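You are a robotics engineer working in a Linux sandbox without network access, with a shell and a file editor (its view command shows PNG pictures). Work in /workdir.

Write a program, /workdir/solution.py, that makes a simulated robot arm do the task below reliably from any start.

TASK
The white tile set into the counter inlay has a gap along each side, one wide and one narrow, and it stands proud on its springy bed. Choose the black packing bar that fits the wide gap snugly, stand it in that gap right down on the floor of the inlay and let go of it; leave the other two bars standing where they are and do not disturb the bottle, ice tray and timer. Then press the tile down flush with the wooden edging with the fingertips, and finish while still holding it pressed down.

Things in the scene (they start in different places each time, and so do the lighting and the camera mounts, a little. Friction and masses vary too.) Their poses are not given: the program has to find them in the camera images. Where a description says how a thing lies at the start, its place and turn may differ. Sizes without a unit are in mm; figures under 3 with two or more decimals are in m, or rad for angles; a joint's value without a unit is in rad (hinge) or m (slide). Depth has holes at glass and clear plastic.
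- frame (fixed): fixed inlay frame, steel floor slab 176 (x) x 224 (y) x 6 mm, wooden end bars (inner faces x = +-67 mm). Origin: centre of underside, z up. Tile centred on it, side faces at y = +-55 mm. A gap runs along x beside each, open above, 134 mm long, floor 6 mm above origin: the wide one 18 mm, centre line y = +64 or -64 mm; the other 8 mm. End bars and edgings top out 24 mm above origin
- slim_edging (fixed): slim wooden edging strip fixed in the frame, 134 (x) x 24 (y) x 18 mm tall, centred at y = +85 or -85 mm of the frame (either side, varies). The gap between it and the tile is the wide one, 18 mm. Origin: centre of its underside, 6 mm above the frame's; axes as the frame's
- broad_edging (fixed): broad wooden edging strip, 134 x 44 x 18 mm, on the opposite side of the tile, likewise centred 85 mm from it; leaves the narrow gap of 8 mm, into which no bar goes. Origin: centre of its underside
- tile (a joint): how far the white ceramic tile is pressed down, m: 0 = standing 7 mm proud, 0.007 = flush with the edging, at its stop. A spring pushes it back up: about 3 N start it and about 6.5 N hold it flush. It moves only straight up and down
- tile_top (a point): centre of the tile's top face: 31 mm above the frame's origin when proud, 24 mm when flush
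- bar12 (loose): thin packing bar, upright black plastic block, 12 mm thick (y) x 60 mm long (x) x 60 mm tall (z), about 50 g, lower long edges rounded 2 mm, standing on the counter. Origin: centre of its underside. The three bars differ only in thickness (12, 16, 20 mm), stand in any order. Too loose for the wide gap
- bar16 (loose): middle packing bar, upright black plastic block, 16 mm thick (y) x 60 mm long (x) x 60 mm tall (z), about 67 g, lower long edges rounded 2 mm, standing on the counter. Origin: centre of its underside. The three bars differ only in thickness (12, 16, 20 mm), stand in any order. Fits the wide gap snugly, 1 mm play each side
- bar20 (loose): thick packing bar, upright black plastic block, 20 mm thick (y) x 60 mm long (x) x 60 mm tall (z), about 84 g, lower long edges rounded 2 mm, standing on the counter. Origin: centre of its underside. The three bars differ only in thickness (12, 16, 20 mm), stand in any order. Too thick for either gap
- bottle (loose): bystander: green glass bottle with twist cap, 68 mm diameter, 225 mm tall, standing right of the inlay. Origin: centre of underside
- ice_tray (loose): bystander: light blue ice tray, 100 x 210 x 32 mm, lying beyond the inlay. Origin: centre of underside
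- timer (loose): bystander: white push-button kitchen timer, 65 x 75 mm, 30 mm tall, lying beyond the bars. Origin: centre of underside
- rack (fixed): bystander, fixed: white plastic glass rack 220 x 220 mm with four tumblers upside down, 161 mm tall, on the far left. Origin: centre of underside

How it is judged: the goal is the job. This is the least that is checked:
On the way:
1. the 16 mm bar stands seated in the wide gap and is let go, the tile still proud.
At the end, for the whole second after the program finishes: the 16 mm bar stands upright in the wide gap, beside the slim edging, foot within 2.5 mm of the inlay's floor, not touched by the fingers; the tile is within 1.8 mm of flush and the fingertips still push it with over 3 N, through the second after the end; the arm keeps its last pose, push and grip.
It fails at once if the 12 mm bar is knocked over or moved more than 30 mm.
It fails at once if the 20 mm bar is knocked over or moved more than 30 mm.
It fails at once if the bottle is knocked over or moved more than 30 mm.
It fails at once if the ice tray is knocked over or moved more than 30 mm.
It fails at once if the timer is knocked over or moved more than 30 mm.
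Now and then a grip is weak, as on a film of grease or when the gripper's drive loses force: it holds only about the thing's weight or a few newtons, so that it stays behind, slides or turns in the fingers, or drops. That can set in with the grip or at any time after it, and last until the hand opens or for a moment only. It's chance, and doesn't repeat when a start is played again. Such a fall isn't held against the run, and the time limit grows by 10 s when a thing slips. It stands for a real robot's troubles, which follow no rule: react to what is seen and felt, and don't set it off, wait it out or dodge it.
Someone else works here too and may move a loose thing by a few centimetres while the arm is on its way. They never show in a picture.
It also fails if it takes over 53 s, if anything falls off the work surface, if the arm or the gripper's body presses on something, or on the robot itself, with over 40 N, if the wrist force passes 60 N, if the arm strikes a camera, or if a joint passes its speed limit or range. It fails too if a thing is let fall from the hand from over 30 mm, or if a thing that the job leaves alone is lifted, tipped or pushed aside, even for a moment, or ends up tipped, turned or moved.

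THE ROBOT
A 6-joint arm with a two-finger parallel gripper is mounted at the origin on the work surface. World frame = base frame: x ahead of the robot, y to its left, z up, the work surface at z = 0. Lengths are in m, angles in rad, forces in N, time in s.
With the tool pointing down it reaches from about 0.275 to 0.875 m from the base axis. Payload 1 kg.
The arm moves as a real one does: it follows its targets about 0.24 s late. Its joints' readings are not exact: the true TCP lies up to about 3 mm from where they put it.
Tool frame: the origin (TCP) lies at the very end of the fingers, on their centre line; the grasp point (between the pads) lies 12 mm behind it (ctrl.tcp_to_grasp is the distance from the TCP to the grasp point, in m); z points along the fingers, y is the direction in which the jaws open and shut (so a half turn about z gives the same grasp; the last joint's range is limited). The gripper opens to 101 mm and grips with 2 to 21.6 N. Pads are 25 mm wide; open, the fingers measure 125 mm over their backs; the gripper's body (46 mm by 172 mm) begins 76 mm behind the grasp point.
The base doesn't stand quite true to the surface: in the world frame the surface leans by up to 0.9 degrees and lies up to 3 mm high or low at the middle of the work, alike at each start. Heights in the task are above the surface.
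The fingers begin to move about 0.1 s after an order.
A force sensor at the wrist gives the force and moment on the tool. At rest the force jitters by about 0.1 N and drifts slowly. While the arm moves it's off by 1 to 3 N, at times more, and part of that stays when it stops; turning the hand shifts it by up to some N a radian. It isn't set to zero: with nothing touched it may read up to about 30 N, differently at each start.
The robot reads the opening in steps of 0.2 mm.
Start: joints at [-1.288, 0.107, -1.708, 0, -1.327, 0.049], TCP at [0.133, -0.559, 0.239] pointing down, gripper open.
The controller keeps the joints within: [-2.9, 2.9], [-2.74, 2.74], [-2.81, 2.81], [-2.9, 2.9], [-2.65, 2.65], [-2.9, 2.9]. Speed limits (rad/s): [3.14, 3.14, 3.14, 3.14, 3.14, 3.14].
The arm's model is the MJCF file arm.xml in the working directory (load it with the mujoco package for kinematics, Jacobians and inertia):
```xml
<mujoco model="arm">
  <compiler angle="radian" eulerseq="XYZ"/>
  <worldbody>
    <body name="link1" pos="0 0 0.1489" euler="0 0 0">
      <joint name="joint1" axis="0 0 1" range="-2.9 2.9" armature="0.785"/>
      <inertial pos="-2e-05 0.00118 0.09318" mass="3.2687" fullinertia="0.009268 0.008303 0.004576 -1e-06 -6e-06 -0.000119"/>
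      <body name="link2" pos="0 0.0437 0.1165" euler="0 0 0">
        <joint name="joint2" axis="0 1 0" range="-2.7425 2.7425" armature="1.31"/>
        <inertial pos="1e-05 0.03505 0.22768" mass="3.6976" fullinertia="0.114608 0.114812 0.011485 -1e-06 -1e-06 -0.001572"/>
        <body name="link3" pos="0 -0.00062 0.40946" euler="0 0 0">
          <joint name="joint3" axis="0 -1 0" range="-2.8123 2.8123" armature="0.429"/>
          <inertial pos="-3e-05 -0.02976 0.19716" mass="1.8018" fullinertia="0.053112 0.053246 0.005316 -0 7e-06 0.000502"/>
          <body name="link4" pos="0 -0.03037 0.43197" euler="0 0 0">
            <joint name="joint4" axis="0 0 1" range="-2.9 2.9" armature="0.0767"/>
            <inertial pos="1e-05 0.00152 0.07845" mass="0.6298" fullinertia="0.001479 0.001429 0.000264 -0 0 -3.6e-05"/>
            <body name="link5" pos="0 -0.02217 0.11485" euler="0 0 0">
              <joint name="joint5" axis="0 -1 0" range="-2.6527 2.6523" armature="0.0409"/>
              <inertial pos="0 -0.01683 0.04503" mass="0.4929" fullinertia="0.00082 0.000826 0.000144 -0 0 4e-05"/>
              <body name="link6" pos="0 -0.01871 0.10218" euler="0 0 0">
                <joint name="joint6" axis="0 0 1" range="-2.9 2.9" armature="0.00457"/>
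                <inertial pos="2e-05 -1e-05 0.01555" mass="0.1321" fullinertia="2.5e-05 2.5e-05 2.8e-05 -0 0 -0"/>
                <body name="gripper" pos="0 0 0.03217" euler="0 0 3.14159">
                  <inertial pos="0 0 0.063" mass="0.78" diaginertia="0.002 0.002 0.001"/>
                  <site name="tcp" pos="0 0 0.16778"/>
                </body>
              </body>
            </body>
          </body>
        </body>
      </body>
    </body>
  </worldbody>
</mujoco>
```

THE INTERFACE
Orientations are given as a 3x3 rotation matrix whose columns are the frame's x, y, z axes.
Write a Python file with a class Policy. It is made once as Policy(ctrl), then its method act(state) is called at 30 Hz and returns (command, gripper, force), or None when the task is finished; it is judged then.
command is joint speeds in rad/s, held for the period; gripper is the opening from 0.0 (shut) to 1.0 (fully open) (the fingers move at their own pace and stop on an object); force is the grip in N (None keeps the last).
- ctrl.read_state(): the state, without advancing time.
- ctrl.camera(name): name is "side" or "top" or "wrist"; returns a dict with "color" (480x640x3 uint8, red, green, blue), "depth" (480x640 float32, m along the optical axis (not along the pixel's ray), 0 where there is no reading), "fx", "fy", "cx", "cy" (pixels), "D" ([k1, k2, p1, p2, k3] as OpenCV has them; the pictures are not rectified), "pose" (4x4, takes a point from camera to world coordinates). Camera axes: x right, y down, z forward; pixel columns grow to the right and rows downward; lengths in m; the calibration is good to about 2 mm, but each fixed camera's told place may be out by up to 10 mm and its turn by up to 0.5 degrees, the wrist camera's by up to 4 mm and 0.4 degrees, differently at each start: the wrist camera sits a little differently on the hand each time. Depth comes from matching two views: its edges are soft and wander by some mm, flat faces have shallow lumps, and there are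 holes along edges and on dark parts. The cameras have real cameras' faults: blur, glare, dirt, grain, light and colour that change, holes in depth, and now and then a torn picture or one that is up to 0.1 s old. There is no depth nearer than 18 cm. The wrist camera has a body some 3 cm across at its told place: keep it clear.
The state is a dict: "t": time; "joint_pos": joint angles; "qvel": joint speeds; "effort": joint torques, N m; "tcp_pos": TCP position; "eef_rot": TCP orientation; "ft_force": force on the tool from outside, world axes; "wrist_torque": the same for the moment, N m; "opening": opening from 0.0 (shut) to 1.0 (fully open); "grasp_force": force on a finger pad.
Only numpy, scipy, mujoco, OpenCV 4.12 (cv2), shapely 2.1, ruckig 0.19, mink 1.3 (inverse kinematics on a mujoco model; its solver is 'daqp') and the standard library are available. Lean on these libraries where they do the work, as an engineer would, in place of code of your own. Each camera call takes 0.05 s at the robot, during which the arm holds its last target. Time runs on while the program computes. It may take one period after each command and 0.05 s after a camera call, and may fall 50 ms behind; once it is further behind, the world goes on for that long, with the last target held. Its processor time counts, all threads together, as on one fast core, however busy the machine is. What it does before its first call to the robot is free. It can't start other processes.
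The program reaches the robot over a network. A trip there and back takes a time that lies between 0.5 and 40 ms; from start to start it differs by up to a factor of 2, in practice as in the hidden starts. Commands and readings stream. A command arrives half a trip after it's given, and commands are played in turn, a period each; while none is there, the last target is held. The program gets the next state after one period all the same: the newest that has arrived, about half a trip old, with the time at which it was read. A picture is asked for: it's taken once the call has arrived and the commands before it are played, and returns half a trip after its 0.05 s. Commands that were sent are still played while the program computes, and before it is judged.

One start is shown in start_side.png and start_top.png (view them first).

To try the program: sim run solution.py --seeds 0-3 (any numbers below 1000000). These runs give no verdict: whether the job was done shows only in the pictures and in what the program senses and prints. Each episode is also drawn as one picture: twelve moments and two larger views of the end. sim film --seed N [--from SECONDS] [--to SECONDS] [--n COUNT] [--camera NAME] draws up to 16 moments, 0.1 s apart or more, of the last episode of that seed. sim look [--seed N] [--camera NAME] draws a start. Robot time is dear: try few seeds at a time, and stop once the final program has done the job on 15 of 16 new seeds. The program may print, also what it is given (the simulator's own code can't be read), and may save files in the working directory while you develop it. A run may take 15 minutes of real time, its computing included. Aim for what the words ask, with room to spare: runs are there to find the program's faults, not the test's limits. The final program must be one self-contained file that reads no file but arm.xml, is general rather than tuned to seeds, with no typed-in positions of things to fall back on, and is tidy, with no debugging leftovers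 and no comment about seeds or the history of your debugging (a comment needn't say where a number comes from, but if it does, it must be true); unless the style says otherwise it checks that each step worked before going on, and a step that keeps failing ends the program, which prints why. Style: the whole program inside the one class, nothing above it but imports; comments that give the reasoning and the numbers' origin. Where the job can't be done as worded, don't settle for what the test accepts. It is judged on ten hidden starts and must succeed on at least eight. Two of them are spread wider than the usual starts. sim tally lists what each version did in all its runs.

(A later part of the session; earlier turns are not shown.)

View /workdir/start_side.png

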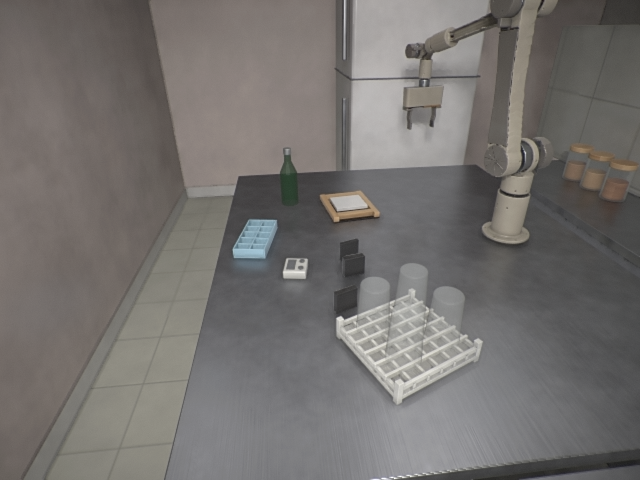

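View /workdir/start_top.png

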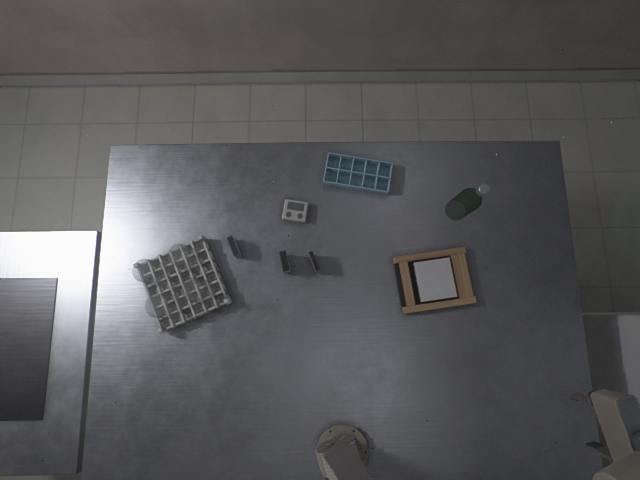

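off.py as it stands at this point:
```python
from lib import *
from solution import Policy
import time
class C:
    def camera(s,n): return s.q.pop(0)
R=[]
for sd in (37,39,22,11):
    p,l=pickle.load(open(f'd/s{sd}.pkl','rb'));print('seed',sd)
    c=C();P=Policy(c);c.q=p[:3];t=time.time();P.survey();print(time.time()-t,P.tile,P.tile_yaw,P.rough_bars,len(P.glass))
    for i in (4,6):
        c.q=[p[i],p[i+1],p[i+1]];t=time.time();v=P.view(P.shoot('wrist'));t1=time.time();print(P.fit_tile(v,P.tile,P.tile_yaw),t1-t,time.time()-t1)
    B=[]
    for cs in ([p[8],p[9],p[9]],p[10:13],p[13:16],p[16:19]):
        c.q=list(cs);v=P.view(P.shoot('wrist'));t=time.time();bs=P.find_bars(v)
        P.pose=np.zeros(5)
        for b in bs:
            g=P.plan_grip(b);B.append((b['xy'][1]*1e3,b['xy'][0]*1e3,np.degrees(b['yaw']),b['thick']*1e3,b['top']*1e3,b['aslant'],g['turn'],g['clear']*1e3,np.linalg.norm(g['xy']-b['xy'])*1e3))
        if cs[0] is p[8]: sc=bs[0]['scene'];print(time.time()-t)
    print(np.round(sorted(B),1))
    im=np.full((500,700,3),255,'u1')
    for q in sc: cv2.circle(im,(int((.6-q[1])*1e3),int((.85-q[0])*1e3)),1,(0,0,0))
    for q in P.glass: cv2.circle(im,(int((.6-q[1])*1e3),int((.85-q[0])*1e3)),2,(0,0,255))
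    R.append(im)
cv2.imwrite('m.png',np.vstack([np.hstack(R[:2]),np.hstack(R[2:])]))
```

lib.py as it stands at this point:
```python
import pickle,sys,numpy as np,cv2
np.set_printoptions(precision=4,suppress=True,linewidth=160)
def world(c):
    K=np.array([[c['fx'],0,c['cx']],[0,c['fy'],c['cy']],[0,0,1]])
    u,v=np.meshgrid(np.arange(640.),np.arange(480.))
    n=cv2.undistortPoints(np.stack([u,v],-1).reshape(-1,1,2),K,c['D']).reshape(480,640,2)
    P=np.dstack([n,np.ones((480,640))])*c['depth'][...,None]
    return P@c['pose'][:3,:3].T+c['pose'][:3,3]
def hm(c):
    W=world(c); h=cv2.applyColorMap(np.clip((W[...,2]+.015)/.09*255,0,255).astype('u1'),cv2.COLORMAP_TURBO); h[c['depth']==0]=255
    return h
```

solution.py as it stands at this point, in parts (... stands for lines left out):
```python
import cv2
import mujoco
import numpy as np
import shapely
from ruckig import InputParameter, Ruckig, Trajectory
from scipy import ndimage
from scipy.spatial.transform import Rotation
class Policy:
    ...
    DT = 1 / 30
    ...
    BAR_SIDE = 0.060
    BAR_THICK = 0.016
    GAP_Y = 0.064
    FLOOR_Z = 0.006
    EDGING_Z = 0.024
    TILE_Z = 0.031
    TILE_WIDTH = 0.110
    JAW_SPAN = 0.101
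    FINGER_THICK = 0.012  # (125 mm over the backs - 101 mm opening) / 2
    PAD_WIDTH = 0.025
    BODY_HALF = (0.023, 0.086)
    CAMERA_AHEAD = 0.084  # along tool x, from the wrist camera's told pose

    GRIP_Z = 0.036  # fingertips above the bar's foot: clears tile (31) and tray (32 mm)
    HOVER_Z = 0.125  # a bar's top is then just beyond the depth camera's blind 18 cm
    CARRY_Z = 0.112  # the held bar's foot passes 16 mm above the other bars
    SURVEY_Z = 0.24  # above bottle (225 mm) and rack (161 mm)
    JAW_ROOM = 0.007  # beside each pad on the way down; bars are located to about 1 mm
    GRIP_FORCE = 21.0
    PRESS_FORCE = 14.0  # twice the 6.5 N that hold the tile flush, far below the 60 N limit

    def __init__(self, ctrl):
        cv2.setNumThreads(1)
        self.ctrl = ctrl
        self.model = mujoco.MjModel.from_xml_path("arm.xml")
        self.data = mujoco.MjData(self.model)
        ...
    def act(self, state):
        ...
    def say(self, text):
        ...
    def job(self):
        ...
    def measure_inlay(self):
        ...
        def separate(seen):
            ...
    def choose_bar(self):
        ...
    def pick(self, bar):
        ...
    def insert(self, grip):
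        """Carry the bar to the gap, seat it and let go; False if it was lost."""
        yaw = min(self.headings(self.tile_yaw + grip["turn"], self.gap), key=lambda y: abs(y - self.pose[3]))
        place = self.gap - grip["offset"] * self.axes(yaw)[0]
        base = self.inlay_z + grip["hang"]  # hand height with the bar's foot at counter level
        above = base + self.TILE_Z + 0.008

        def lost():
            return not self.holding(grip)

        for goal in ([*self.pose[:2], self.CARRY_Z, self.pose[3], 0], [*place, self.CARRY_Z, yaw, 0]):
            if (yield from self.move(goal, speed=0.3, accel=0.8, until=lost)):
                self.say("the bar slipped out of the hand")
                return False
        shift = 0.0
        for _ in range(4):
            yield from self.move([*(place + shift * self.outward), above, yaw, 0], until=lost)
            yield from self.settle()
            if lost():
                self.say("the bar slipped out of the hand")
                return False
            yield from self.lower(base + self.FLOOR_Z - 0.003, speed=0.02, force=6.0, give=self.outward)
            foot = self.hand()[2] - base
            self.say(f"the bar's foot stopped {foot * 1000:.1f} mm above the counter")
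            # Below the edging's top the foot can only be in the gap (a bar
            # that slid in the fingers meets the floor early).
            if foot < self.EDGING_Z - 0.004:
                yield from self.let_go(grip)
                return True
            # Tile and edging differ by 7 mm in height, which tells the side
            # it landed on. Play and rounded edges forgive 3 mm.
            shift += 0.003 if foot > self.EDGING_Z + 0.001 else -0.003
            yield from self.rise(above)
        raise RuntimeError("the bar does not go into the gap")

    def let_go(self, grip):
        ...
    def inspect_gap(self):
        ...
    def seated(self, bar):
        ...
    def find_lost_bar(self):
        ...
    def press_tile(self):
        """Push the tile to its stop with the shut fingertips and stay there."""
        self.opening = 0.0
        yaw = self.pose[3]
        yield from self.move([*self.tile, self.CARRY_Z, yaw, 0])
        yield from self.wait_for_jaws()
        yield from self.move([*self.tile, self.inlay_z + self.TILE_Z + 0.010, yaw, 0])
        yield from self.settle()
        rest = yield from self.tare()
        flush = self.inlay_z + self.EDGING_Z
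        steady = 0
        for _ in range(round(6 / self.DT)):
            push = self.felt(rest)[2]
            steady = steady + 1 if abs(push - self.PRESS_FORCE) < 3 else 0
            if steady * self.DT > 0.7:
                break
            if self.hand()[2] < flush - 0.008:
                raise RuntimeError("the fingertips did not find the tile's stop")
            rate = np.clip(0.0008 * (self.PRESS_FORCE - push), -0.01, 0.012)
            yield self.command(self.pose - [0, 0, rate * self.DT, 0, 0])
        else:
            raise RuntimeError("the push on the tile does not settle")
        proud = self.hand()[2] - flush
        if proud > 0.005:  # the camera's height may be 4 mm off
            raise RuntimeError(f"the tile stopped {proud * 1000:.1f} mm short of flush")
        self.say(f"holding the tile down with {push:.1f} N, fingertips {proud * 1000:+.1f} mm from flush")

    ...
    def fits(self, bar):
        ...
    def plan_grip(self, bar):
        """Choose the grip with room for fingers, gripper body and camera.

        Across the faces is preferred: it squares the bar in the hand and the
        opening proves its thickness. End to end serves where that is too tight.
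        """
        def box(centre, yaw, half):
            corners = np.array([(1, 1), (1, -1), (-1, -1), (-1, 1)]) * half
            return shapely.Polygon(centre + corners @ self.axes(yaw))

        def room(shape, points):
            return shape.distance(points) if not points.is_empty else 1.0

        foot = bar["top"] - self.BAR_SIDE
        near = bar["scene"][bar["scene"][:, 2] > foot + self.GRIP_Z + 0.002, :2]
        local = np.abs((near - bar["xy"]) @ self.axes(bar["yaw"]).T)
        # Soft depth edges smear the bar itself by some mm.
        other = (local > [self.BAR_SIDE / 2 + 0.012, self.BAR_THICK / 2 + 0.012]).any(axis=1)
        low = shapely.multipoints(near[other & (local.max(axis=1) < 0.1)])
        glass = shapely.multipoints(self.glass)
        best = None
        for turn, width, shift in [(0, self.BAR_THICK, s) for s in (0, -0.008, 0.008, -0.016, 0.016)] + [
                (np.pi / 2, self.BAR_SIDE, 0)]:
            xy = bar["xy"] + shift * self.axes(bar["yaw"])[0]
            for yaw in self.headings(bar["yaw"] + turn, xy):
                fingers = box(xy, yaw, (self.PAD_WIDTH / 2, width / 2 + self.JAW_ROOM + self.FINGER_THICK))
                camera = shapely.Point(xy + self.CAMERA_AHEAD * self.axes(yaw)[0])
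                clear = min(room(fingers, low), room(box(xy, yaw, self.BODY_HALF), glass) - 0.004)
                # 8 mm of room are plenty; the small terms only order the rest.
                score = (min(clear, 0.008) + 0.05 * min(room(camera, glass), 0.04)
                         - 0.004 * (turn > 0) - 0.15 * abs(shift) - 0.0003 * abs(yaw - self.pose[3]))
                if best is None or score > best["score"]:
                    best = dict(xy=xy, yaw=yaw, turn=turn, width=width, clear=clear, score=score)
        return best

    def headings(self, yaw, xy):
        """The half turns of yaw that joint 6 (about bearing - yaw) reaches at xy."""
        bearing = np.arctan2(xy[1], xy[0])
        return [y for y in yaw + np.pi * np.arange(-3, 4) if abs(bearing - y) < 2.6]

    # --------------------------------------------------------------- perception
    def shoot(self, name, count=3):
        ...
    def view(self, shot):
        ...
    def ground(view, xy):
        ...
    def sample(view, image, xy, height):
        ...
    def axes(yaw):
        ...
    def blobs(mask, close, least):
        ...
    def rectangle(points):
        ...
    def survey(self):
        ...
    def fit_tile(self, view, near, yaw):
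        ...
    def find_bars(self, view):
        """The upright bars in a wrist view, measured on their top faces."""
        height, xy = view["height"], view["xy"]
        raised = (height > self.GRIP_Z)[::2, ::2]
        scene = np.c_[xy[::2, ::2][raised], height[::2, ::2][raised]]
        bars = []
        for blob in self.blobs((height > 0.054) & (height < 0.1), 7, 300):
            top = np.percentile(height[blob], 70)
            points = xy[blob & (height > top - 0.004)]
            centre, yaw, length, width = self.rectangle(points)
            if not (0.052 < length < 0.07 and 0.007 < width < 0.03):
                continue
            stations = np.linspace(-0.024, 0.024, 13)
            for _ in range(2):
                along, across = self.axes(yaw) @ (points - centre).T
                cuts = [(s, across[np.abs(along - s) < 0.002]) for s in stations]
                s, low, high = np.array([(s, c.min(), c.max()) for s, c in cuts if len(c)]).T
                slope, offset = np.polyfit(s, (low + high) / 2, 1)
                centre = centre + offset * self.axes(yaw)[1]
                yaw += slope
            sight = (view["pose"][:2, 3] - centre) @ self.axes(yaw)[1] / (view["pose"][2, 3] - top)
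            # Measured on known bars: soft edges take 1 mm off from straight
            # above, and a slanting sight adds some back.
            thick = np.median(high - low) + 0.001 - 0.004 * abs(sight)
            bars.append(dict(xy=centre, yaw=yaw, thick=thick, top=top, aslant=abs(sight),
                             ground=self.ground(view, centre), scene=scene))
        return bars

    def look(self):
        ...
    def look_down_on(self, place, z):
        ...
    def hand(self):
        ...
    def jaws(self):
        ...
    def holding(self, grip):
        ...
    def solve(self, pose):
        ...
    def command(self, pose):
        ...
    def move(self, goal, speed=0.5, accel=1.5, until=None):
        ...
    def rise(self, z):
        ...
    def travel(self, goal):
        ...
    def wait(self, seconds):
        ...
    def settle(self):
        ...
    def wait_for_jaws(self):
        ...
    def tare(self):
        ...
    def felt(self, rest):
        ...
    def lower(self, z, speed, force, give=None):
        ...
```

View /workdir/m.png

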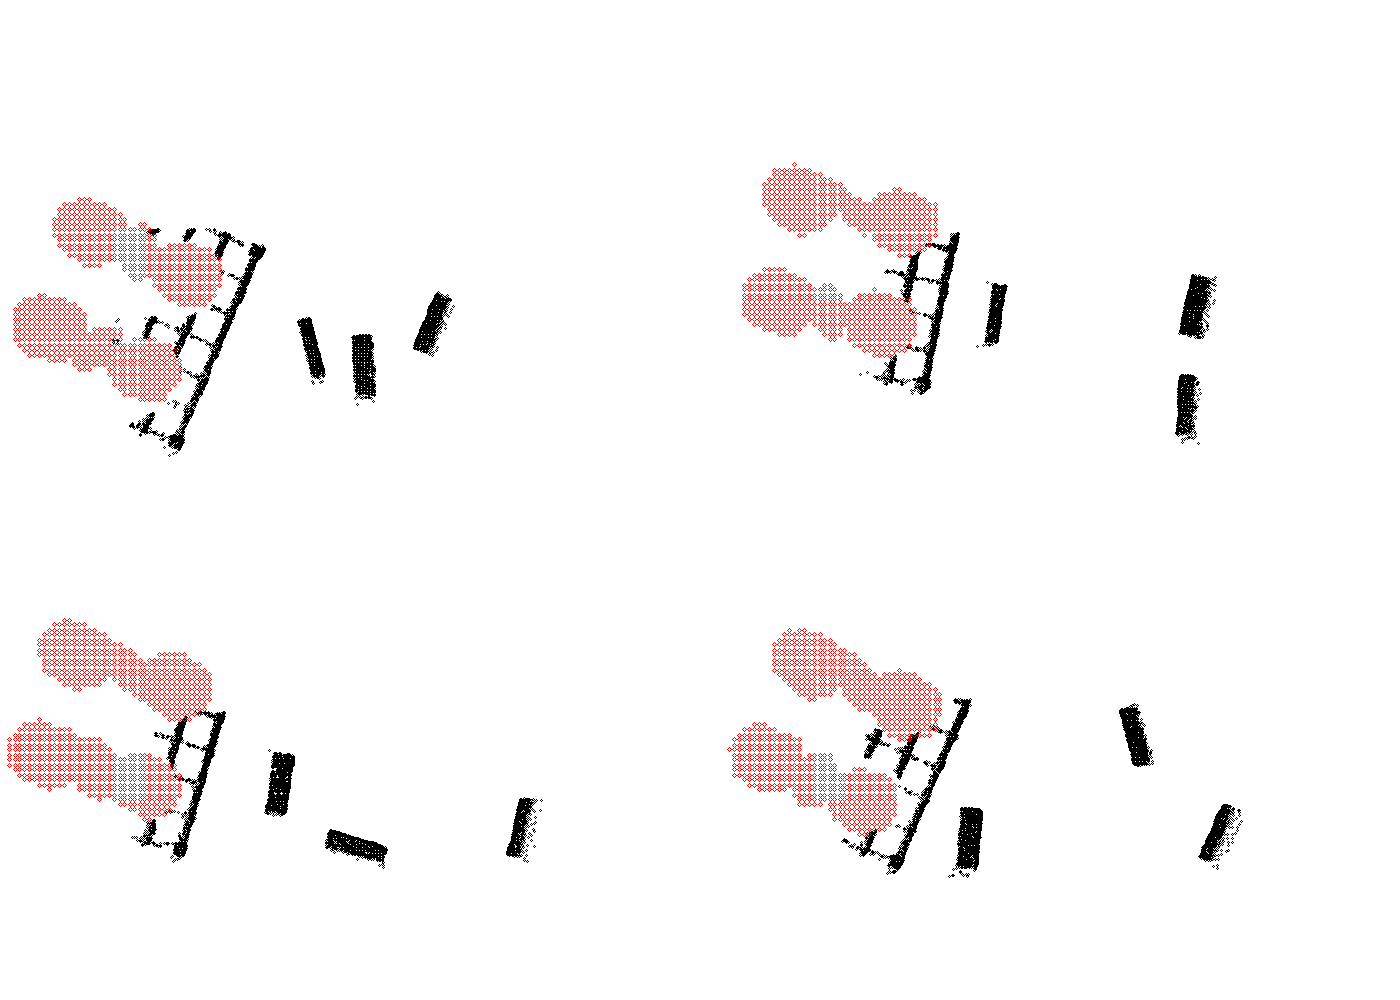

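```bash
cd /workdir; python - <<'E'
s=open('solution.py').read()
s=s.replace("""        raised = (height > self.GRIP_Z)[::2, ::2]
""","""        # Level patches only: a soft depth edge strews points through the air.
        level = cv2.dilate(height, None) - height < 0.004
        raised = (level & (height > self.GRIP_Z))[::2, ::2]
""")
open('solution.py','w').write(s)
E
python off.py | grep -A12 "seed 39"|tail -6;  python off.py | grep "113.1"
cat > r.sh <<'E'
cat solution.py dev_tail.py > dev.py; sim run dev.py --seeds $1
E
sh r.sh 37
```

```text
[[104.4 541.8 -12.   19.9  60.2   0.1   0.   55.6   0. ]
 [104.5 543.6 -12.4  19.2  60.3   0.3   0.   56.4   0. ]
 [113.1 445.5  -1.6  15.9  60.    0.8   0.   59.3   0. ]
 [113.7 442.5  -1.8  15.2  60.3   0.    0.   57.2   0. ]
 [113.7 443.6  -2.5  14.8  60.1   0.2   0.   59.1   0. ]
 [114.8 442.8  -1.4  15.9  60.3   0.    0.   57.    0. ]
 [113.1 445.5  -1.6  15.9  60.    0.8   0.   59.3   0. ]
seed 37: ran (29.1 s, 0.11 s of it while the program computed)
  peaks (forces smoothed over 0.04 s; joint_speed as a share of its limit): {'wrist_N': 14.54, 'joint_speed': 0.72}
  printed:
    [  6.1 s] tile at [ 0.6076 -0.2627], wide gap at [ 0.5992 -0.1992]
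    [  8.6 s] bars measure [12.2 15.1 20.1] mm
    [ 10.3 s] gripping the 15.8 mm bar across 16 mm
    [ 19.2 s] the bar's foot stopped 6.3 mm above the counter
    [ 21.9 s] seen: foot at 6.1 mm, -0.6 mm off the gap's centre line
    [ 21.9 s] the bar stands on the floor of the wide gap
    [ 27.8 s] holding the tile down with 13.5 N, fingertips +2.1 mm from flush
    saved d/r921539116.pkl mount [ 0.2 -1.4 -0.5] [-0.2  -0.15 -0.05] counter [ 1.040e-02  7.000e-04  9.999e-01 -1.060e-02]
seed 37 drawn, picture: /workdir/pics/film_6_37.png
1 run
```

```bash
cd /workdir; cat > lg.py <<'E'
from lib import *
np.set_printoptions(precision=1)
log,shots,v=pickle.load(open(sys.argv[1],'rb'));a,b,k=float(sys.argv[2]),float(sys.argv[3]),int(sys.argv[4])
for t,p,h,f,j,g,o in log[::k]:
    if a<=t<=b: print('%.2f'%t,p[:3]*1e3,(h-p)*1e3,f,'%.1f %.1f %.0f'%(j*1e3,g,o*1e3))
print(v['inlay_z'])
E
python lg.py d/r921539116.pkl 10 30 4
```

View /workdir/pics/film_6_37.png

```text
10.03 [527.1 168.5 126.8] [-0.2  0.7  0.9  6.8  0.3] [-3.9  3.8 -7. ] 101.1 0.0 101
10.16 [527.1 168.5 126.8] [0.1 0.4 0.6 3.1 0.5] [-3.8  3.8 -7.1] 101.1 0.0 101
10.47 [527.1 168.5 126.1] [0.3 0.1 1.1 1.  0.5] [-3.6  4.  -7.1] 101.1 0.0 30
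10.61 [526.8 168.6 109.9] [ 0.7  0.1 17.1  1.   0.7] [-4.   3.6 -7.4] 97.1 0.0 30
10.74 [526.3 168.6  84.1] [ 3.   0.7 39.   1.3  4.4] [-4.2  3.8 -6.7] 79.6 0.0 30
10.88 [526.2 168.6  76.6] [ 1.5  0.2 28.6  0.9  0.9] [-3.9  4.3 -7.5] 60.7 0.0 30
11.01 [526.2 168.6  76.6] [-1.3 -0.7 10.4  0.4 -4.2] [-4.1  3.5 -8.8] 41.5 0.0 30
11.14 [526.2 168.6  76.6] [-0.1 -0.3  4.2  0.4 -1.3] [-3.8  3.8 -6.8] 30.8 0.0 30
11.28 [526.2 168.6  76.6] [ 0.4 -0.1  2.1  0.3  0.2] [-4.   4.6 -6.8] 30.1 0.0 30
11.41 [526.2 168.6  76.6] [ 0.4 -0.1  1.1  0.3  0.5] [-3.9  3.8 -6.9] 29.9 0.0 30
11.54 [526.2 168.6  76.6] [ 0.3 -0.1  0.6  0.3  0.5] [-3.9  3.6 -6.9] 29.9 0.0 30
11.68 [526.2 168.6  76.6] [ 0.2 -0.1  0.3  0.4  0.2] [-3.9  3.8 -7. ] 29.9 0.0 30
11.81 [526.2 168.6  74.6] [ 0.1 -0.   2.1  0.6  0.1] [-4.   3.9 -7. ] 29.9 0.0 30
11.94 [526.2 168.6  68.2] [0.3 0.1 8.  0.8 0.5] [-3.8  4.5 -7. ] 29.9 0.0 30
12.07 [526.2 168.6  61.6] [ 0.3  0.1 11.6  0.8  0.6] [-3.2  3.8 -6.7] 29.9 0.0 30
12.21 [526.2 168.6  54.9] [-0.1  0.  12.6  0.8 -0.2] [-4.2  4.2 -7.4] 29.9 0.0 30
12.34 [526.2 168.6  48.2] [-0.   0.  13.1  0.9 -0.2] [-4.3  3.8 -7.4] 29.9 0.0 30
12.47 [526.2 168.6  42. ] [-0.   0.1 13.   0.9 -0.2] [-4.1  4.1 -6.5] 29.9 0.0 30
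12.61 [526.2 168.6  38.2] [-0.   0.1 10.2  0.9 -0.2] [-4.1  4.3 -7.1] 29.9 0.0 30
12.74 [526.2 168.6  37.6] [-0.2  0.   5.3  1.  -0.5] [-4.2  4.1 -7.9] 29.9 0.0 30
12.88 [526.2 168.6  37.6] [-0.2  0.   2.1  1.  -0.4] [-4.1  4.5 -7.1] 29.9 0.0 30
13.01 [526.2 168.6  37.6] [0.1 0.1 1.  1.  0.2] [-4.2  4.  -7.1] 29.9 0.0 30
13.14 [526.2 168.6  37.6] [0.1 0.2 0.5 1.  0.3] [-3.9  4.  -7.1] 29.9 0.0 0
13.28 [526.2 168.6  37.6] [0.1 0.1 0.3 1.  0.2] [-3.9  3.9 -7.1] 22.2 0.0 0
13.41 [526.2 168.6  37.6] [0.1 0.2 0.2 1.  0.2] [-4.   4.  -6.6] 15.9 21.0 0
13.54 [526.2 168.6  40.7] [ 0.1  0.2 -2.9  1.   0.2] [-4.   4.1 -6.7] 15.9 21.0 0
13.68 [526.2 168.6  56.7] [ -0.1   0.1 -18.9   1.   -0.2] [-3.5  4.2 -8. ] 15.9 21.0 0
13.81 [526.2 168.6  83.2] [ -3.2  -1.  -41.    0.7  -5.8] [-4.6  4.  -8.9] 15.9 21.0 0
13.94 [526.2 168.6 104.4] [ -1.7  -0.6 -44.6   0.7  -3.3] [-4.9  4.6 -8.5] 15.9 21.0 0
14.07 [526.2 168.6 111.8] [  0.9   0.3 -28.4   0.7   1.6] [-4.1  3.7 -8. ] 15.9 21.0 0
14.21 [526.2 168.2 112. ] [  1.3   0.8 -11.7   0.1   2.9] [-3.9  3.6 -7. ] 15.9 21.0 0
14.34 [528.  159.5 112. ] [ -1.5   9.2  -4.8 -11.3   0.8] [-3.4  3.5 -7.6] 15.9 21.0 0
14.47 [532.5 136.8 112. ] [ -6.2  28.9  -2.5 -36.4  -0.9] [-4.4  5.  -7.7] 15.9 21.0 0
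14.61 [539.6 101.2 112. ] [-10.   53.4  -0.5 -68.2   0.3] [-5.1  4.  -7.7] 15.9 21.0 0
14.74 [547.3  62.  112. ] [-12.4  69.9   0.4 -90.4   1.2] [-3.7  4.2 -8.3] 15.9 21.0 0
14.88 [555.1  22.7 112. ] [ -13.5   76.8    0.4 -101.1    1.2] [-4.8  2.6 -7.1] 15.9 21.0 0
15.01 [562.9 -16.5 112. ] [ -14.6   79.3    0.  -105.7    0. ] [-3.7  3.  -8. ] 15.9 21.0 0
15.14 [570.7 -55.7 112. ] [ -14.7   80.3    0.1 -107.6   -0. ] [-2.6  2.4 -7.5] 15.9 21.0 0
15.28 [578.5 -95.  112. ] [ -14.8   80.8   -0.  -108.3   -0.4] [-4.5  1.8 -9.3] 15.9 21.0 0
15.41 [ 586.3 -134.2  112. ] [ -14.9   81.    -0.2 -108.6   -0.9] [-3.6  2.5 -8.3] 15.9 21.0 0
15.54 [ 593.3 -169.2  112. ] [ -14.2   76.9   -0.4 -103.    -1.4] [-1.9  2.3 -8.3] 15.9 21.0 0
15.68 [ 597.6 -191.   112. ] [-11.2  60.5  -0.7 -82.1  -1.8] [-2.3  3.9 -8.9] 15.9 21.0 0
15.81 [ 599.2 -199.   112. ] [ -7.   36.4  -1.1 -51.5  -2.3] [-3.2  2.1 -8.8] 15.9 21.0 0
15.94 [ 599.2 -199.2  111.3] [ -3.7  15.3  -0.8 -24.4  -2.7] [-2.4  1.7 -7.9] 15.9 21.0 0
16.07 [ 599.2 -199.2   96.1] [-2.   5.7 14.3 -9.9 -2.5] [-3.1  2.7 -8.4] 15.9 21.0 0
16.21 [ 599.2 -199.2   77.4] [ 0.5  2.1 29.9 -2.5  1.8] [-2.1  2.9 -7. ] 15.9 21.0 0
16.34 [ 599.2 -199.2   75.2] [ 1.   1.  18.5  0.2  1.3] [-2.6  2.7 -7.7] 15.9 21.0 0
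16.48 [ 599.2 -199.2   75.2] [-1.2  1.1  5.7  0.8 -3.9] [-3.1  2.6 -9.3] 15.9 21.0 0
16.61 [ 599.2 -199.2   75.2] [ 0.2  0.4  2.8  1.1 -0.1] [-2.2  2.6 -8. ] 15.9 21.0 0
16.74 [ 599.2 -199.2   75.2] [0.5 0.1 1.6 1.  0.9] [-2.8  2.9 -7.6] 15.9 21.0 0
16.88 [ 599.2 -199.2   75.2] [0.2 0.1 0.7 0.9 0.6] [-2.7  2.9 -7.8] 15.9 21.0 0
17.01 [ 599.2 -199.2   75.2] [ 0.2 -0.   0.5  0.8  0.6] [-2.5  2.7 -7.8] 15.9 21.0 0
17.14 [ 599.2 -199.2   73.5] [0.1 0.  1.9 0.8 0.3] [-2.7  2.9 -7.8] 15.9 21.0 0
17.27 [ 599.2 -199.2   70.9] [ 0.2 -0.   4.1  0.8  0.7] [-2.7  2.7 -7.6] 15.9 21.0 0
17.41 [ 599.2 -199.2   68.2] [ 0.1 -0.   4.9  0.7  0.3] [-2.7  2.7 -8. ] 15.9 21.0 0
17.54 [ 599.2 -199.2   65.5] [-0.1  0.   5.1  0.7 -0.1] [-2.9  2.8 -7.8] 15.9 21.0 0
17.68 [ 599.2 -199.2   62.9] [-0.  -0.   5.3  0.7 -0. ] [-2.7  3.1 -8. ] 15.9 21.0 0
17.81 [ 599.2 -199.2   60.2] [-0.  -0.   5.4  0.7 -0. ] [-2.5  3.1 -8.2] 15.9 21.0 0
17.94 [ 599.2 -199.2   57.5] [-0.  -0.   5.4  0.7 -0. ] [-2.1  2.8 -7.8] 15.9 21.0 0
18.07 [ 599.2 -199.2   54.9] [ 0.  -0.1  5.4  0.7  0. ] [-2.8  2.8 -8.2] 15.9 21.0 0
18.21 [ 599.2 -199.2   52.2] [ 0.  -0.1  5.4  0.7  0. ] [-2.6  3.1 -8. ] 15.9 21.0 0
18.34 [ 599.2 -199.2   49.5] [ 0.  -0.1  5.4  0.7  0. ] [-2.5  2.7 -7.9] 15.9 21.0 0
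18.48 [ 599.2 -199.2   46.9] [ 0.  -0.1  5.4  0.7  0. ] [-3.2  2.9 -8.2] 15.9 21.0 0
18.61 [ 599.2 -199.2   44.2] [ 0.  -0.1  5.4  0.7  0. ] [-2.7  2.3 -7.3] 15.9 21.0 0
18.74 [ 599.2 -199.2   41.5] [-0.  -0.1  5.4  0.7  0. ] [-2.4  2.7 -7.3] 15.9 21.0 0
18.88 [ 599.2 -199.2   39.3] [-0.  -0.1  5.1  0.7  0. ] [-2.6  2.8 -7.8] 15.9 21.0 0
19.01 [ 599.2 -199.2   42.4] [ 0.5 -0.3  0.1  0.7  1.1] [-2.2  2.4 -8. ] 15.9 21.0 0
19.14 [ 599.2 -199.2   42.4] [ 0.7 -0.4  0.   0.9  1.2] [-2.6  3.7 -5.3] 15.9 21.0 0
19.27 [ 599.2 -199.2   42.4] [ 0.7 -0.4  0.   0.8  1.2] [-2.6  3.3 -5.3] 15.9 21.0 20
19.41 [ 599.2 -199.2   42.4] [-0.2 -0.1 -1.1  0.7 -0.4] [-2.8  3.  -7.1] 19.2 0.0 20
19.54 [ 599.2 -199.2   42.4] [-0.5  0.  -1.1  0.8 -0.9] [-2.4  3.1 -7.4] 20.0 0.0 20
19.68 [ 599.2 -199.2   42.4] [-0.7  0.1 -1.   0.7 -1.2] [-2.6  3.3 -7.7] 20.0 0.0 30
19.81 [ 599.2 -199.2   42.4] [-0.6 -0.  -0.6  0.7 -0.8] [-2.6  3.1 -7.2] 28.5 0.0 30
19.94 [ 599.2 -199.2   42.4] [-0.7  0.  -0.6  0.7 -1. ] [-2.6  3.1 -6.9] 29.9 0.0 30
20.07 [ 599.2 -199.2   43.2] [-0.6  0.1 -1.2  0.8 -0.8] [-2.8  3.2 -7. ] 29.9 0.0 30
20.21 [ 599.2 -199.2   59.9] [ -0.4   0.  -17.6   0.8  -0.6] [-2.9  3.2 -7.3] 29.9 0.0 30
20.34 [ 599.2 -199.2   95.9] [ -1.8   0.5 -49.1   0.7  -4.1] [-2.3  2.7 -8.1] 29.9 0.0 30
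20.48 [ 599.2 -199.2  121.4] [ -1.    0.4 -54.4   0.8  -3.1] [-2.   2.4 -7.8] 29.9 0.0 30
20.61 [ 599.2 -199.2  125. ] [  2.2  -0.4 -28.1   1.2   4.7] [-3.   2.3 -6.6] 29.9 0.0 30
20.74 [ 599.2 -199.2  125.1] [ 2.5 -0.4 -9.6  1.2  6.1] [-2.5  3.  -6.1] 29.9 0.0 101
20.88 [ 599.2 -199.2  133.2] [  0.1   0.3 -12.9   1.    0.5] [-3.   2.5 -7.7] 31.1 0.0 101
21.01 [ 599.2 -199.2  140. ] [ -1.1   0.7 -15.7   1.   -3. ] [-2.6  2.7 -7.6] 46.7 0.0 101
21.14 [ 599.2 -199.2  140. ] [ 0.1  0.3 -7.   1.3 -0. ] [-2.5  3.2 -6.7] 65.7 0.0 101
21.27 [ 599.2 -199.2  140. ] [ 0.5  0.2 -2.3  1.3  1. ] [-2.6  3.  -6.3] 84.7 0.0 101
21.41 [ 599.2 -199.2  140. ] [-0.2  0.3 -1.4  1.1 -0.7] [-2.8  2.9 -7.6] 99.4 0.0 101
21.54 [ 599.2 -199.2  140. ] [-0.1  0.2 -0.6  0.9 -0.3] [-2.6  3.4 -7.3] 100.9 0.0 101
21.68 [ 599.2 -199.2  140. ] [-0.1  0.1 -0.4  0.8 -0.4] [-2.7  3.1 -7.1] 101.1 0.0 101
21.81 [ 599.2 -199.2  140. ] [-0.1  0.  -0.2  0.8 -0.2] [-2.8  3.1 -7.3] 101.1 0.0 101
21.94 [ 599.2 -199.3  140. ] [-0.1  0.1 -0.1  0.8 -0.1] [-2.6  3.1 -7.3] 101.1 0.0 0
22.26 [ 600.5 -209.1  135.7] [-1.3  9.8  4.3  0.7  0. ] [-2.6  3.3 -7.4] 99.9 0.0 0
22.39 [ 604.3 -237.6  123.1] [-4.1 35.8 16.9  2.   1.7] [-3.   3.3 -6.9] 84.4 0.0 0
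22.52 [ 607.2 -259.7  113.3] [-4.6 43.5 20.6  2.2  2.3] [-2.8  4.1 -7. ] 65.3 0.0 0
22.66 [ 607.6 -262.7  112. ] [-3.6 24.4 10.2 -0.4 -1.6] [-2.9  2.3 -7.3] 46.3 0.0 0
22.79 [ 607.6 -262.7  112. ] [-2.5  9.3  2.8 -1.5 -3.2] [-2.4  3.2 -7.5] 27.1 0.0 0
22.93 [ 607.6 -262.7  112. ] [-0.7  3.5  1.3 -0.2 -0.8] [-2.6  2.2 -7.6] 8.1 0.0 0
23.06 [ 607.6 -262.7  112. ] [0.  1.6 0.9 0.9 0.2] [-3.   3.2 -7.2] 0.5 0.0 0
23.19 [ 607.6 -262.7  111.3] [0.2 0.9 1.3 1.4 0.4] [-2.5  2.7 -7.4] 0.5 0.0 0
23.32 [ 607.6 -262.7   94.5] [ 0.3  0.5 17.7  1.4  0.6] [-2.8  3.1 -7.2] 0.5 0.0 0
23.46 [ 607.6 -262.7   61.4] [ 2.5 -0.7 47.3  1.4  5.5] [-2.2  3.1 -6.8] 0.5 0.0 0
23.59 [ 607.6 -262.7   42.3] [ 2.4 -0.7 47.   1.1  4.5] [-1.7  2.2 -5.2] 0.5 0.0 0
23.73 [ 607.6 -262.7   41. ] [-1.5  0.7 20.2  0.5 -4.9] [-3.1  3.8 -9.2] 0.5 0.0 0
23.86 [ 607.6 -262.7   41. ] [-1.4  0.5  6.8  0.5 -4.2] [-3.5  2.5 -7.5] 0.5 0.0 0
23.99 [ 607.6 -262.7   41. ] [ 0.5 -0.3  3.8  0.7  0.6] [-2.6  3.  -7.2] 0.5 0.0 0
24.12 [ 607.6 -262.7   41. ] [ 0.5 -0.3  2.   0.6  1. ] [-2.9  3.  -7.1] 0.5 0.0 0
24.26 [ 607.6 -262.7   41. ] [ 0.4 -0.3  1.1  0.6  1.1] [-2.7  3.  -7. ] 0.5 0.0 0
24.39 [ 607.6 -262.7   41. ] [ 0.2 -0.2  0.6  0.6  0.7] [-2.3  2.6 -7.1] 0.5 0.0 0
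24.52 [ 607.6 -262.7   41. ] [ 0.1 -0.1  0.3  0.6  0.4] [-2.7  2.7 -6.9] 0.5 0.0 0
24.66 [ 607.6 -262.7   40.6] [ 0.  -0.1  0.5  0.6  0.2] [-2.7  2.8 -6.9] 0.5 0.0 0
24.79 [ 607.6 -262.7   39.1] [ 0.  -0.1  1.9  0.6  0.2] [-2.5  2.6 -7.2] 0.5 0.0 0
24.93 [ 607.6 -262.7   37.6] [ 0.1 -0.1  2.7  0.6  0.3] [-2.2  3.  -7.1] 0.5 0.0 0
25.06 [ 607.6 -262.7   36.1] [-0.1 -0.1  2.8  0.6 -0.1] [-2.2  3.3 -6.9] 0.5 0.0 0
25.19 [ 607.6 -262.7   34.6] [-0.1 -0.1  3.   0.6 -0.1] [-2.6  3.5 -7.1] 0.5 0.0 0
25.32 [ 607.6 -262.7   33.1] [-0.1 -0.1  3.   0.6 -0. ] [-2.8  3.4 -6.9] 0.5 0.0 0
25.46 [ 607.6 -262.7   31.5] [-0.1 -0.1  3.1  0.6 -0. ] [-2.7  3.1 -7.2] 0.5 0.0 0
25.59 [ 607.6 -262.7   30.1] [-0.1 -0.1  3.   0.6 -0. ] [-2.5  3.5 -4.8] 0.5 1.7 0
25.73 [ 607.6 -262.7   28.8] [ 0.6 -0.4  4.3  0.8  1. ] [-3.1  3.2 -4.2] 0.5 1.5 0
25.86 [ 607.6 -262.7   27.7] [ 0.6 -0.4  4.4  0.9  0.8] [-3.7  3.3 -3.2] 0.5 1.8 0
25.99 [ 607.6 -262.7   26.6] [ 0.6 -0.4  3.9  1.   0.9] [-3.9  3.7 -2.6] 0.5 2.2 0
26.12 [ 607.6 -262.7   25.6] [ 0.6 -0.4  3.5  0.9  0.9] [-3.9  3.4 -1.9] 0.5 2.5 0
26.26 [ 607.6 -262.7   24.7] [ 0.6 -0.4  3.2  1.   0.9] [-3.9  3.9 -1.5] 0.5 2.8 0
26.39 [ 607.6 -262.7   23.8] [ 0.6 -0.4  3.4  1.   0.8] [-4.3  3.8 -1.1] 0.5 3.0 0
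26.52 [ 607.6 -262.7   23. ] [ 0.6 -0.4  3.5  1.   0.7] [-4.3  3.6 -0.6] 0.5 3.2 0
26.66 [ 607.6 -262.7   22.2] [ 0.6 -0.3  3.9  1.   0.4] [-4.9  3.9  0.8] 0.5 4.0 0
26.79 [ 607.6 -262.7   21.6] [ 0.6 -0.4  4.5  1.1  0.1] [-5.4  4.   1.9] 0.5 4.5 0
26.93 [ 607.6 -262.7   21.2] [ 0.6 -0.3  4.9  1.1 -0.2] [-5.5  4.3  3.2] 0.5 5.0 0
27.06 [ 607.6 -262.7   20.8] [ 0.6 -0.4  5.3  1.1 -0.4] [-6.2  4.4  3.7] 0.5 5.5 0
27.19 [ 607.6 -262.7   20.5] [ 0.6 -0.4  5.6  1.1 -0.5] [-6.4  4.5  4.6] 0.5 5.9 0
27.32 [ 607.6 -262.7   20.3] [ 0.6 -0.4  5.8  1.2 -0.6] [-6.7  4.6  5.2] 0.5 6.1 0
27.46 [ 607.6 -262.7   20.1] [ 0.6 -0.4  6.   1.2 -0.7] [-6.8  4.8  5.6] 0.5 6.4 0
27.59 [ 607.6 -262.7   20. ] [ 0.6 -0.4  6.1  1.2 -0.8] [-7.   4.7  5.9] 0.5 6.6 0
27.73 [ 607.6 -262.7   19.9] [ 0.6 -0.4  6.2  1.2 -0.9] [-7.2  4.8  6.2] 0.5 6.7 0
2.912979397826303e-06
```

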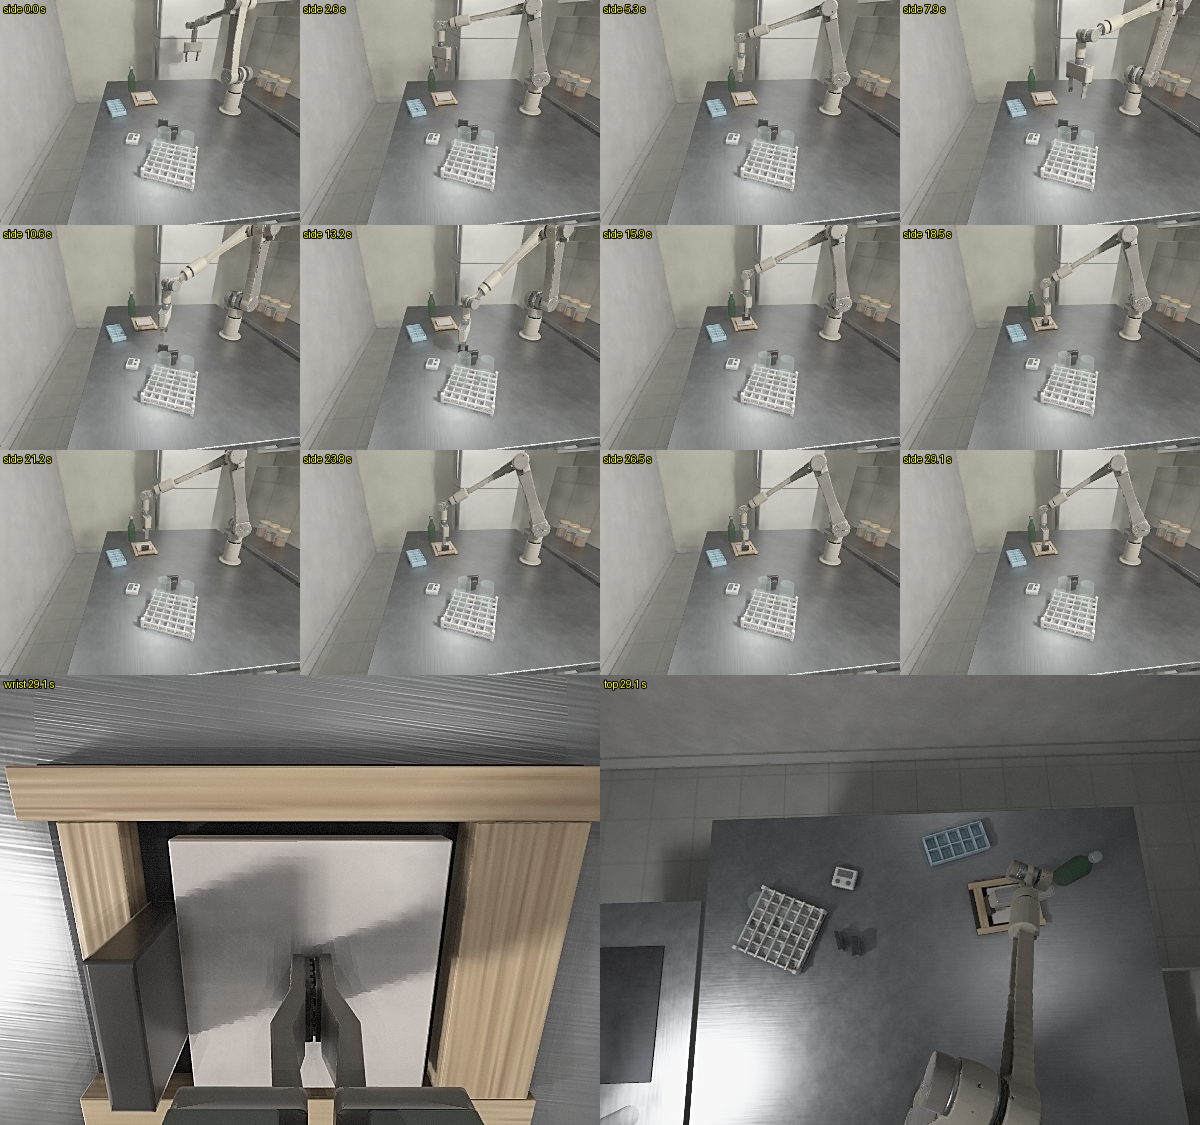

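```bash
cd /workdir; python - <<'E'
s=open('solution.py').read()
def rep(a,b):
    global s
    assert s.count(a)==1,a
    s=s.replace(a,b)
rep('''        def box(centre, yaw, half):
            corners = np.array([(1, 1), (1, -1), (-1, -1), (-1, 1)]) * half
            return shapely.Polygon(centre + corners @ self.axes(yaw))

        def room(shape, points):
            return shape.distance(points) if not points.is_empty else 1.0

''','')
rep('''        glass = shapely.multipoints(self.glass)
        best = None
''','''        glass = shapely.multipoints(self.glass)
        at_gap = {turn: self.plan_place(turn)[1] for turn in (0, np.pi / 2)}
        best = None
''')
rep('''                fingers = box(xy, yaw, (self.PAD_WIDTH / 2, width / 2 + self.JAW_ROOM + self.FINGER_THICK))
                camera = shapely.Point(xy + self.CAMERA_AHEAD * self.axes(yaw)[0])
                clear = min(room(fingers, low), room(box(xy, yaw, self.BODY_HALF), glass) - 0.004)
                # 8 mm of room are plenty; the small terms only order the rest.
                score = (min(clear, 0.008) + 0.05 * min(room(camera, glass), 0.04)
''','''                fingers = (self.PAD_WIDTH / 2, width / 2 + self.JAW_ROOM + self.FINGER_THICK)
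                camera = self.room(xy + self.CAMERA_AHEAD * self.axes(yaw)[0], yaw, (0.015, 0.015), glass)
                body = min(self.room(xy, yaw, self.BODY_HALF, glass), at_gap[turn]) - self.GLASS_DOUBT
                clear = min(self.room(xy, yaw, fingers, low), body)
                # 8 mm of room are plenty; the small terms only order the rest.
                score = (min(clear, 0.008) + 0.1 * min(camera, 0.02)
''')
rep('''    def headings(self''','''    def plan_place(self, turn):
        """Where along the gap the gripper's body keeps clear of the bottle, and by how much."""
        glass = shapely.multipoints(self.glass)
        places = [self.gap + s * self.axes(self.tile_yaw)[0] for s in (0, -0.012, 0.012, -0.024, 0.024)]
        rooms = [min(self.room(p, self.tile_yaw + turn, self.BODY_HALF, glass), 0.025) for p in places]
        return places[np.argmax(rooms)], max(rooms)

    def room(self, centre, yaw, half, points):
        """Distance from a box with these half sizes to the nearest of the points."""
        corners = np.array([(1, 1), (1, -1), (-1, -1), (-1, 1)]) * half
        return 1.0 if points.is_empty else shapely.Polygon(centre + corners @ self.axes(yaw)).distance(points)

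    def headings(self''')
rep('''place = self.gap - grip["offset"]''','''place = self.plan_place(grip["turn"])[0] - grip["offset"]''')
rep('''    GRIP_FORCE = 21.0
''','''    GLASS_DOUBT = 0.006  # two pixels of the top camera
    GRIP_FORCE = 21.0
''')
rep('''        steady = 0
''','''        steady, touched = 0, None
''')
rep('''            steady = steady + 1''','''            if touched is None and push > 2:  # the tile starts to move at 3 N
                touched = self.hand()[2]
            steady = steady + 1''')
rep('''        proud = self.hand()[2] - flush
        if proud > 0.005:  # the camera's height may be 4 mm off
            raise RuntimeError(f"the tile stopped {proud * 1000:.1f} mm short of flush")
        self.say(f"holding the tile down with {push:.1f} N, fingertips {proud * 1000:+.1f} mm from flush")
''','''        sunk = touched - self.hand()[2]
        if sunk < self.TILE_Z - self.EDGING_Z - 0.0018:
            raise RuntimeError(f"the tile went down only {sunk * 1000:.1f} mm")
        self.say(f"holding the tile {sunk * 1000:.1f} mm down with {push:.1f} N")
''')
rep('''rate = np.clip(0.0008 * (self.PRESS_FORCE - push), -0.01, 0.012)''','''# The arm yields about 1 mm per 2 N, so this closes in with a 0.4 s time constant.
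            rate = np.clip(0.0012 * (self.PRESS_FORCE - push), -0.012, 0.012)''')
rep('''abs(push - self.PRESS_FORCE) < 3''','''abs(push - self.PRESS_FORCE) < 2''')
open('solution.py','w').write(s)
d=open('dev_tail.py').read()
d=d.replace("    def act(","""    def insert(s,g):
        print('   grip',{k:np.round(v,4) for k,v in g.items()},'place room',s.plan_place(g['turn'])[1]); return (yield from super().insert(g))
    def act(""")
open('dev_tail.py','w').write(d)
E
sh r.sh 14,18,19,24,29,38 2>&1 | sed 's/np.float64//g'
```

```text
seed 14: ran (29.44 s, 0.13 s of it while the program computed)
  peaks (forces smoothed over 0.04 s; joint_speed as a share of its limit): {'wrist_N': 15.61, 'joint_speed': 0.72}
  printed:
    [  5.9 s] tile at [ 0.5008 -0.2862], wide gap at [ 0.4864 -0.2238]
    [  8.4 s] bars measure [10.9 15.7 19.6] mm
    [ 10.5 s] gripping the 16.2 mm bar across 60 mm
       grip {'xy': array([0.5663, 0.3537]), 'yaw': (-1.2262), 'turn': (1.5708), 'width': (0.06), 'clear': (0.019), 'score': (0.006), 'offset': (0.0), 'hang': (0.0362)} place room 0.025
    [ 20.1 s] the bar's foot stopped 4.4 mm above the counter
    [ 22.6 s] seen: foot at 6.2 mm, -0.8 mm off the gap's centre line
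    [ 22.6 s] the bar stands on the floor of the wide gap
    [ 28.1 s] holding the tile 7.1 mm down with 14.8 N
    saved d/r921548445.pkl mount [-2.5 -1.5 -0.5] [-0.02  0.14  0.05] counter [ 0.0099  0.001   1.     -0.0077]
seed 18: ran (30.33 s, 0.16 s of it while the program computed)
  peaks (forces smoothed over 0.04 s; joint_speed as a share of its limit): {'wrist_N': 15.43, 'joint_speed': 0.72}; upsets: ['bar16 was moved 35 mm at 9.2 s']
  printed:
    [  6.2 s] tile at [ 0.5923 -0.2048], wide gap at [ 0.6077 -0.1427]
    [  8.4 s] bars measure [12.  16.  18.7] mm
    [ 11.5 s] gripping the 16.0 mm bar across 16 mm
       grip {'xy': array([0.5722, 0.1544]), 'yaw': (1.3554), 'turn': np.int64(0), 'width': (0.016), 'clear': (0.019), 'score': (0.01), 'offset': (-0.0), 'hang': (0.0362)} place room 0.025
    [ 20.5 s] the bar's foot stopped 6.7 mm above the counter
    [ 23.3 s] seen: foot at 6.3 mm, -0.7 mm off the gap's centre line
    [ 23.3 s] the bar stands on the floor of the wide gap
    [ 29.0 s] holding the tile 7.1 mm down with 14.3 N
    saved d/r921548450.pkl mount [-1.6 -2.  -0.6] [ 0.05 -0.03 -0.01] counter [ 1.070e-02  6.000e-04  9.999e-01 -6.300e-03]
seed 19: ran (33.98 s, 0.15 s of it while the program computed)
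  peaks (forces smoothed over 0.04 s; joint_speed as a share of its limit): {'wrist_N': 15.07, 'joint_speed': 0.72}
  printed:
    [  6.2 s] tile at [ 0.6118 -0.242 ], wide gap at [ 0.5955 -0.3039]
    [  8.6 s] bars measure [10.9 15.2] mm
    [ 10.1 s] bars measure [12.5 14.9] mm
    [ 11.4 s] bars measure [11.5 14.9] mm
    [ 13.2 s] bars measure [11.5 14.9 19.6] mm
    [ 15.1 s] gripping the 15.7 mm bar across 16 mm
       grip {'xy': array([0.5557, 0.1051]), 'yaw': (0.3382), 'turn': np.int64(0), 'width': (0.016), 'clear': (0.0156), 'score': (0.01), 'offset': (-0.0001), 'hang': (0.0362)} place room 0.025
    [ 24.3 s] the bar's foot stopped 5.7 mm above the counter
    [ 27.0 s] seen: foot at 6.0 mm, -0.7 mm off the gap's centre line
    [ 27.0 s] the bar stands on the floor of the wide gap
    [ 32.7 s] holding the tile 7.0 mm down with 14.2 N
    saved d/r921548443.pkl mount [ 1.  -1.3 -0.4] [-0.19 -0.02 -0.01] counter [ 1.060e-02  6.000e-04  9.999e-01 -8.300e-03]
seed 24: ran (29.42 s, 0.17 s of it while the program computed)
  peaks (forces smoothed over 0.04 s; joint_speed as a share of its limit): {'wrist_N': 16.29, 'joint_speed': 0.72}; upsets: ['bar16 was moved 35 mm at 7.2 s']
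  printed:
    [  6.0 s] tile at [ 0.4806 -0.2222], wide gap at [ 0.4817 -0.2862]
    [  8.5 s] bars measure [11.2 14.9 20.1] mm
    [ 10.4 s] gripping the 15.4 mm bar across 16 mm
       grip {'xy': array([0.4306, 0.189 ]), 'yaw': (-1.0231), 'turn': np.int64(0), 'width': (0.016), 'clear': (0.019), 'score': (0.01), 'offset': (0.0001), 'hang': (0.0362)} place room 0.025
    [ 20.0 s] the bar's foot stopped 5.8 mm above the counter
    [ 22.7 s] seen: foot at 6.1 mm, -0.6 mm off the gap's centre line
    [ 22.7 s] the bar stands on the floor of the wide gap
    [ 28.1 s] holding the tile 7.1 mm down with 15.5 N
    saved d/r921548441.pkl mount [1.6 3.  0.9] [-0.05  0.15  0.05] counter [ 1.030e-02  6.000e-04  9.999e-01 -9.300e-03]
seed 29: ran (30.57 s, 0.08 s of it while the program computed)
  peaks (forces smoothed over 0.04 s; joint_speed as a share of its limit): {'wrist_N': 15.98, 'joint_speed': 0.73}
  printed:
    [  5.9 s] tile at [ 0.4942 -0.249 ], wide gap at [ 0.4862 -0.3125]
    [  8.3 s] bars measure [12.5 14.  19. ] mm
    [  9.6 s] bars measure [12.5 15.7 19.5] mm
    [ 11.3 s] gripping the 15.9 mm bar across 16 mm
       grip {'xy': array([0.5097, 0.2064]), 'yaw': (-0.3681), 'turn': np.int64(0), 'width': (0.016), 'clear': (0.0146), 'score': (0.01), 'offset': (0.0), 'hang': (0.0362)} place room 0.025
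    [ 20.8 s] the bar's foot stopped 5.7 mm above the counter
    [ 23.6 s] seen: foot at 6.1 mm, -0.8 mm off the gap's centre line
    [ 23.6 s] the bar stands on the floor of the wide gap
    [ 29.3 s] holding the tile 7.0 mm down with 14.9 N
    saved d/r921553276.pkl mount [-1.7 -1.6 -0.5] [0.01 0.1  0.03] counter [ 1.010e-02  8.000e-04  9.999e-01 -5.800e-03]
seed 38: ran (28.8 s, 0.13 s of it while the program computed)
  peaks (forces smoothed over 0.04 s; joint_speed as a share of its limit): {'wrist_N': 16.63, 'joint_speed': 0.73}; upsets: ['bar16 was moved 34 mm at 6.6 s']
  printed:
    [  5.9 s] tile at [ 0.4351 -0.2538], wide gap at [ 0.4407 -0.3176]
    [  8.2 s] bars measure [12.2 15.6 19.3] mm
    [ 10.0 s] gripping the 15.6 mm bar across 16 mm
       grip {'xy': array([ 0.5567, -0.0388]), 'yaw': (0.8064), 'turn': np.int64(0), 'width': (0.016), 'clear': (0.019), 'score': (0.01), 'offset': (-0.0001), 'hang': (0.0362)} place room 0.025
    [ 19.0 s] the bar's foot stopped 5.9 mm above the counter
    [ 21.7 s] seen: foot at 6.3 mm, -0.5 mm off the gap's centre line
    [ 21.7 s] the bar stands on the floor of the wide gap
    [ 27.5 s] holding the tile 7.1 mm down with 14.2 N
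    saved d/r921553686.pkl mount [-1.8 -1.3 -0.4] [ 0.11 -0.02 -0.01] counter [ 0.0099  0.001   1.     -0.0075]
seed 14 drawn, picture: /workdir/pics/film_12_14.png
seed 18 drawn, picture: /workdir/pics/film_12_18.png
seed 19 drawn, picture: /workdir/pics/film_12_19.png
seed 24 drawn, picture: /workdir/pics/film_12_24.png
seed 29 drawn, picture: /workdir/pics/film_12_29.png
seed 38 drawn, picture: /workdir/pics/film_12_38.png
6 run
```

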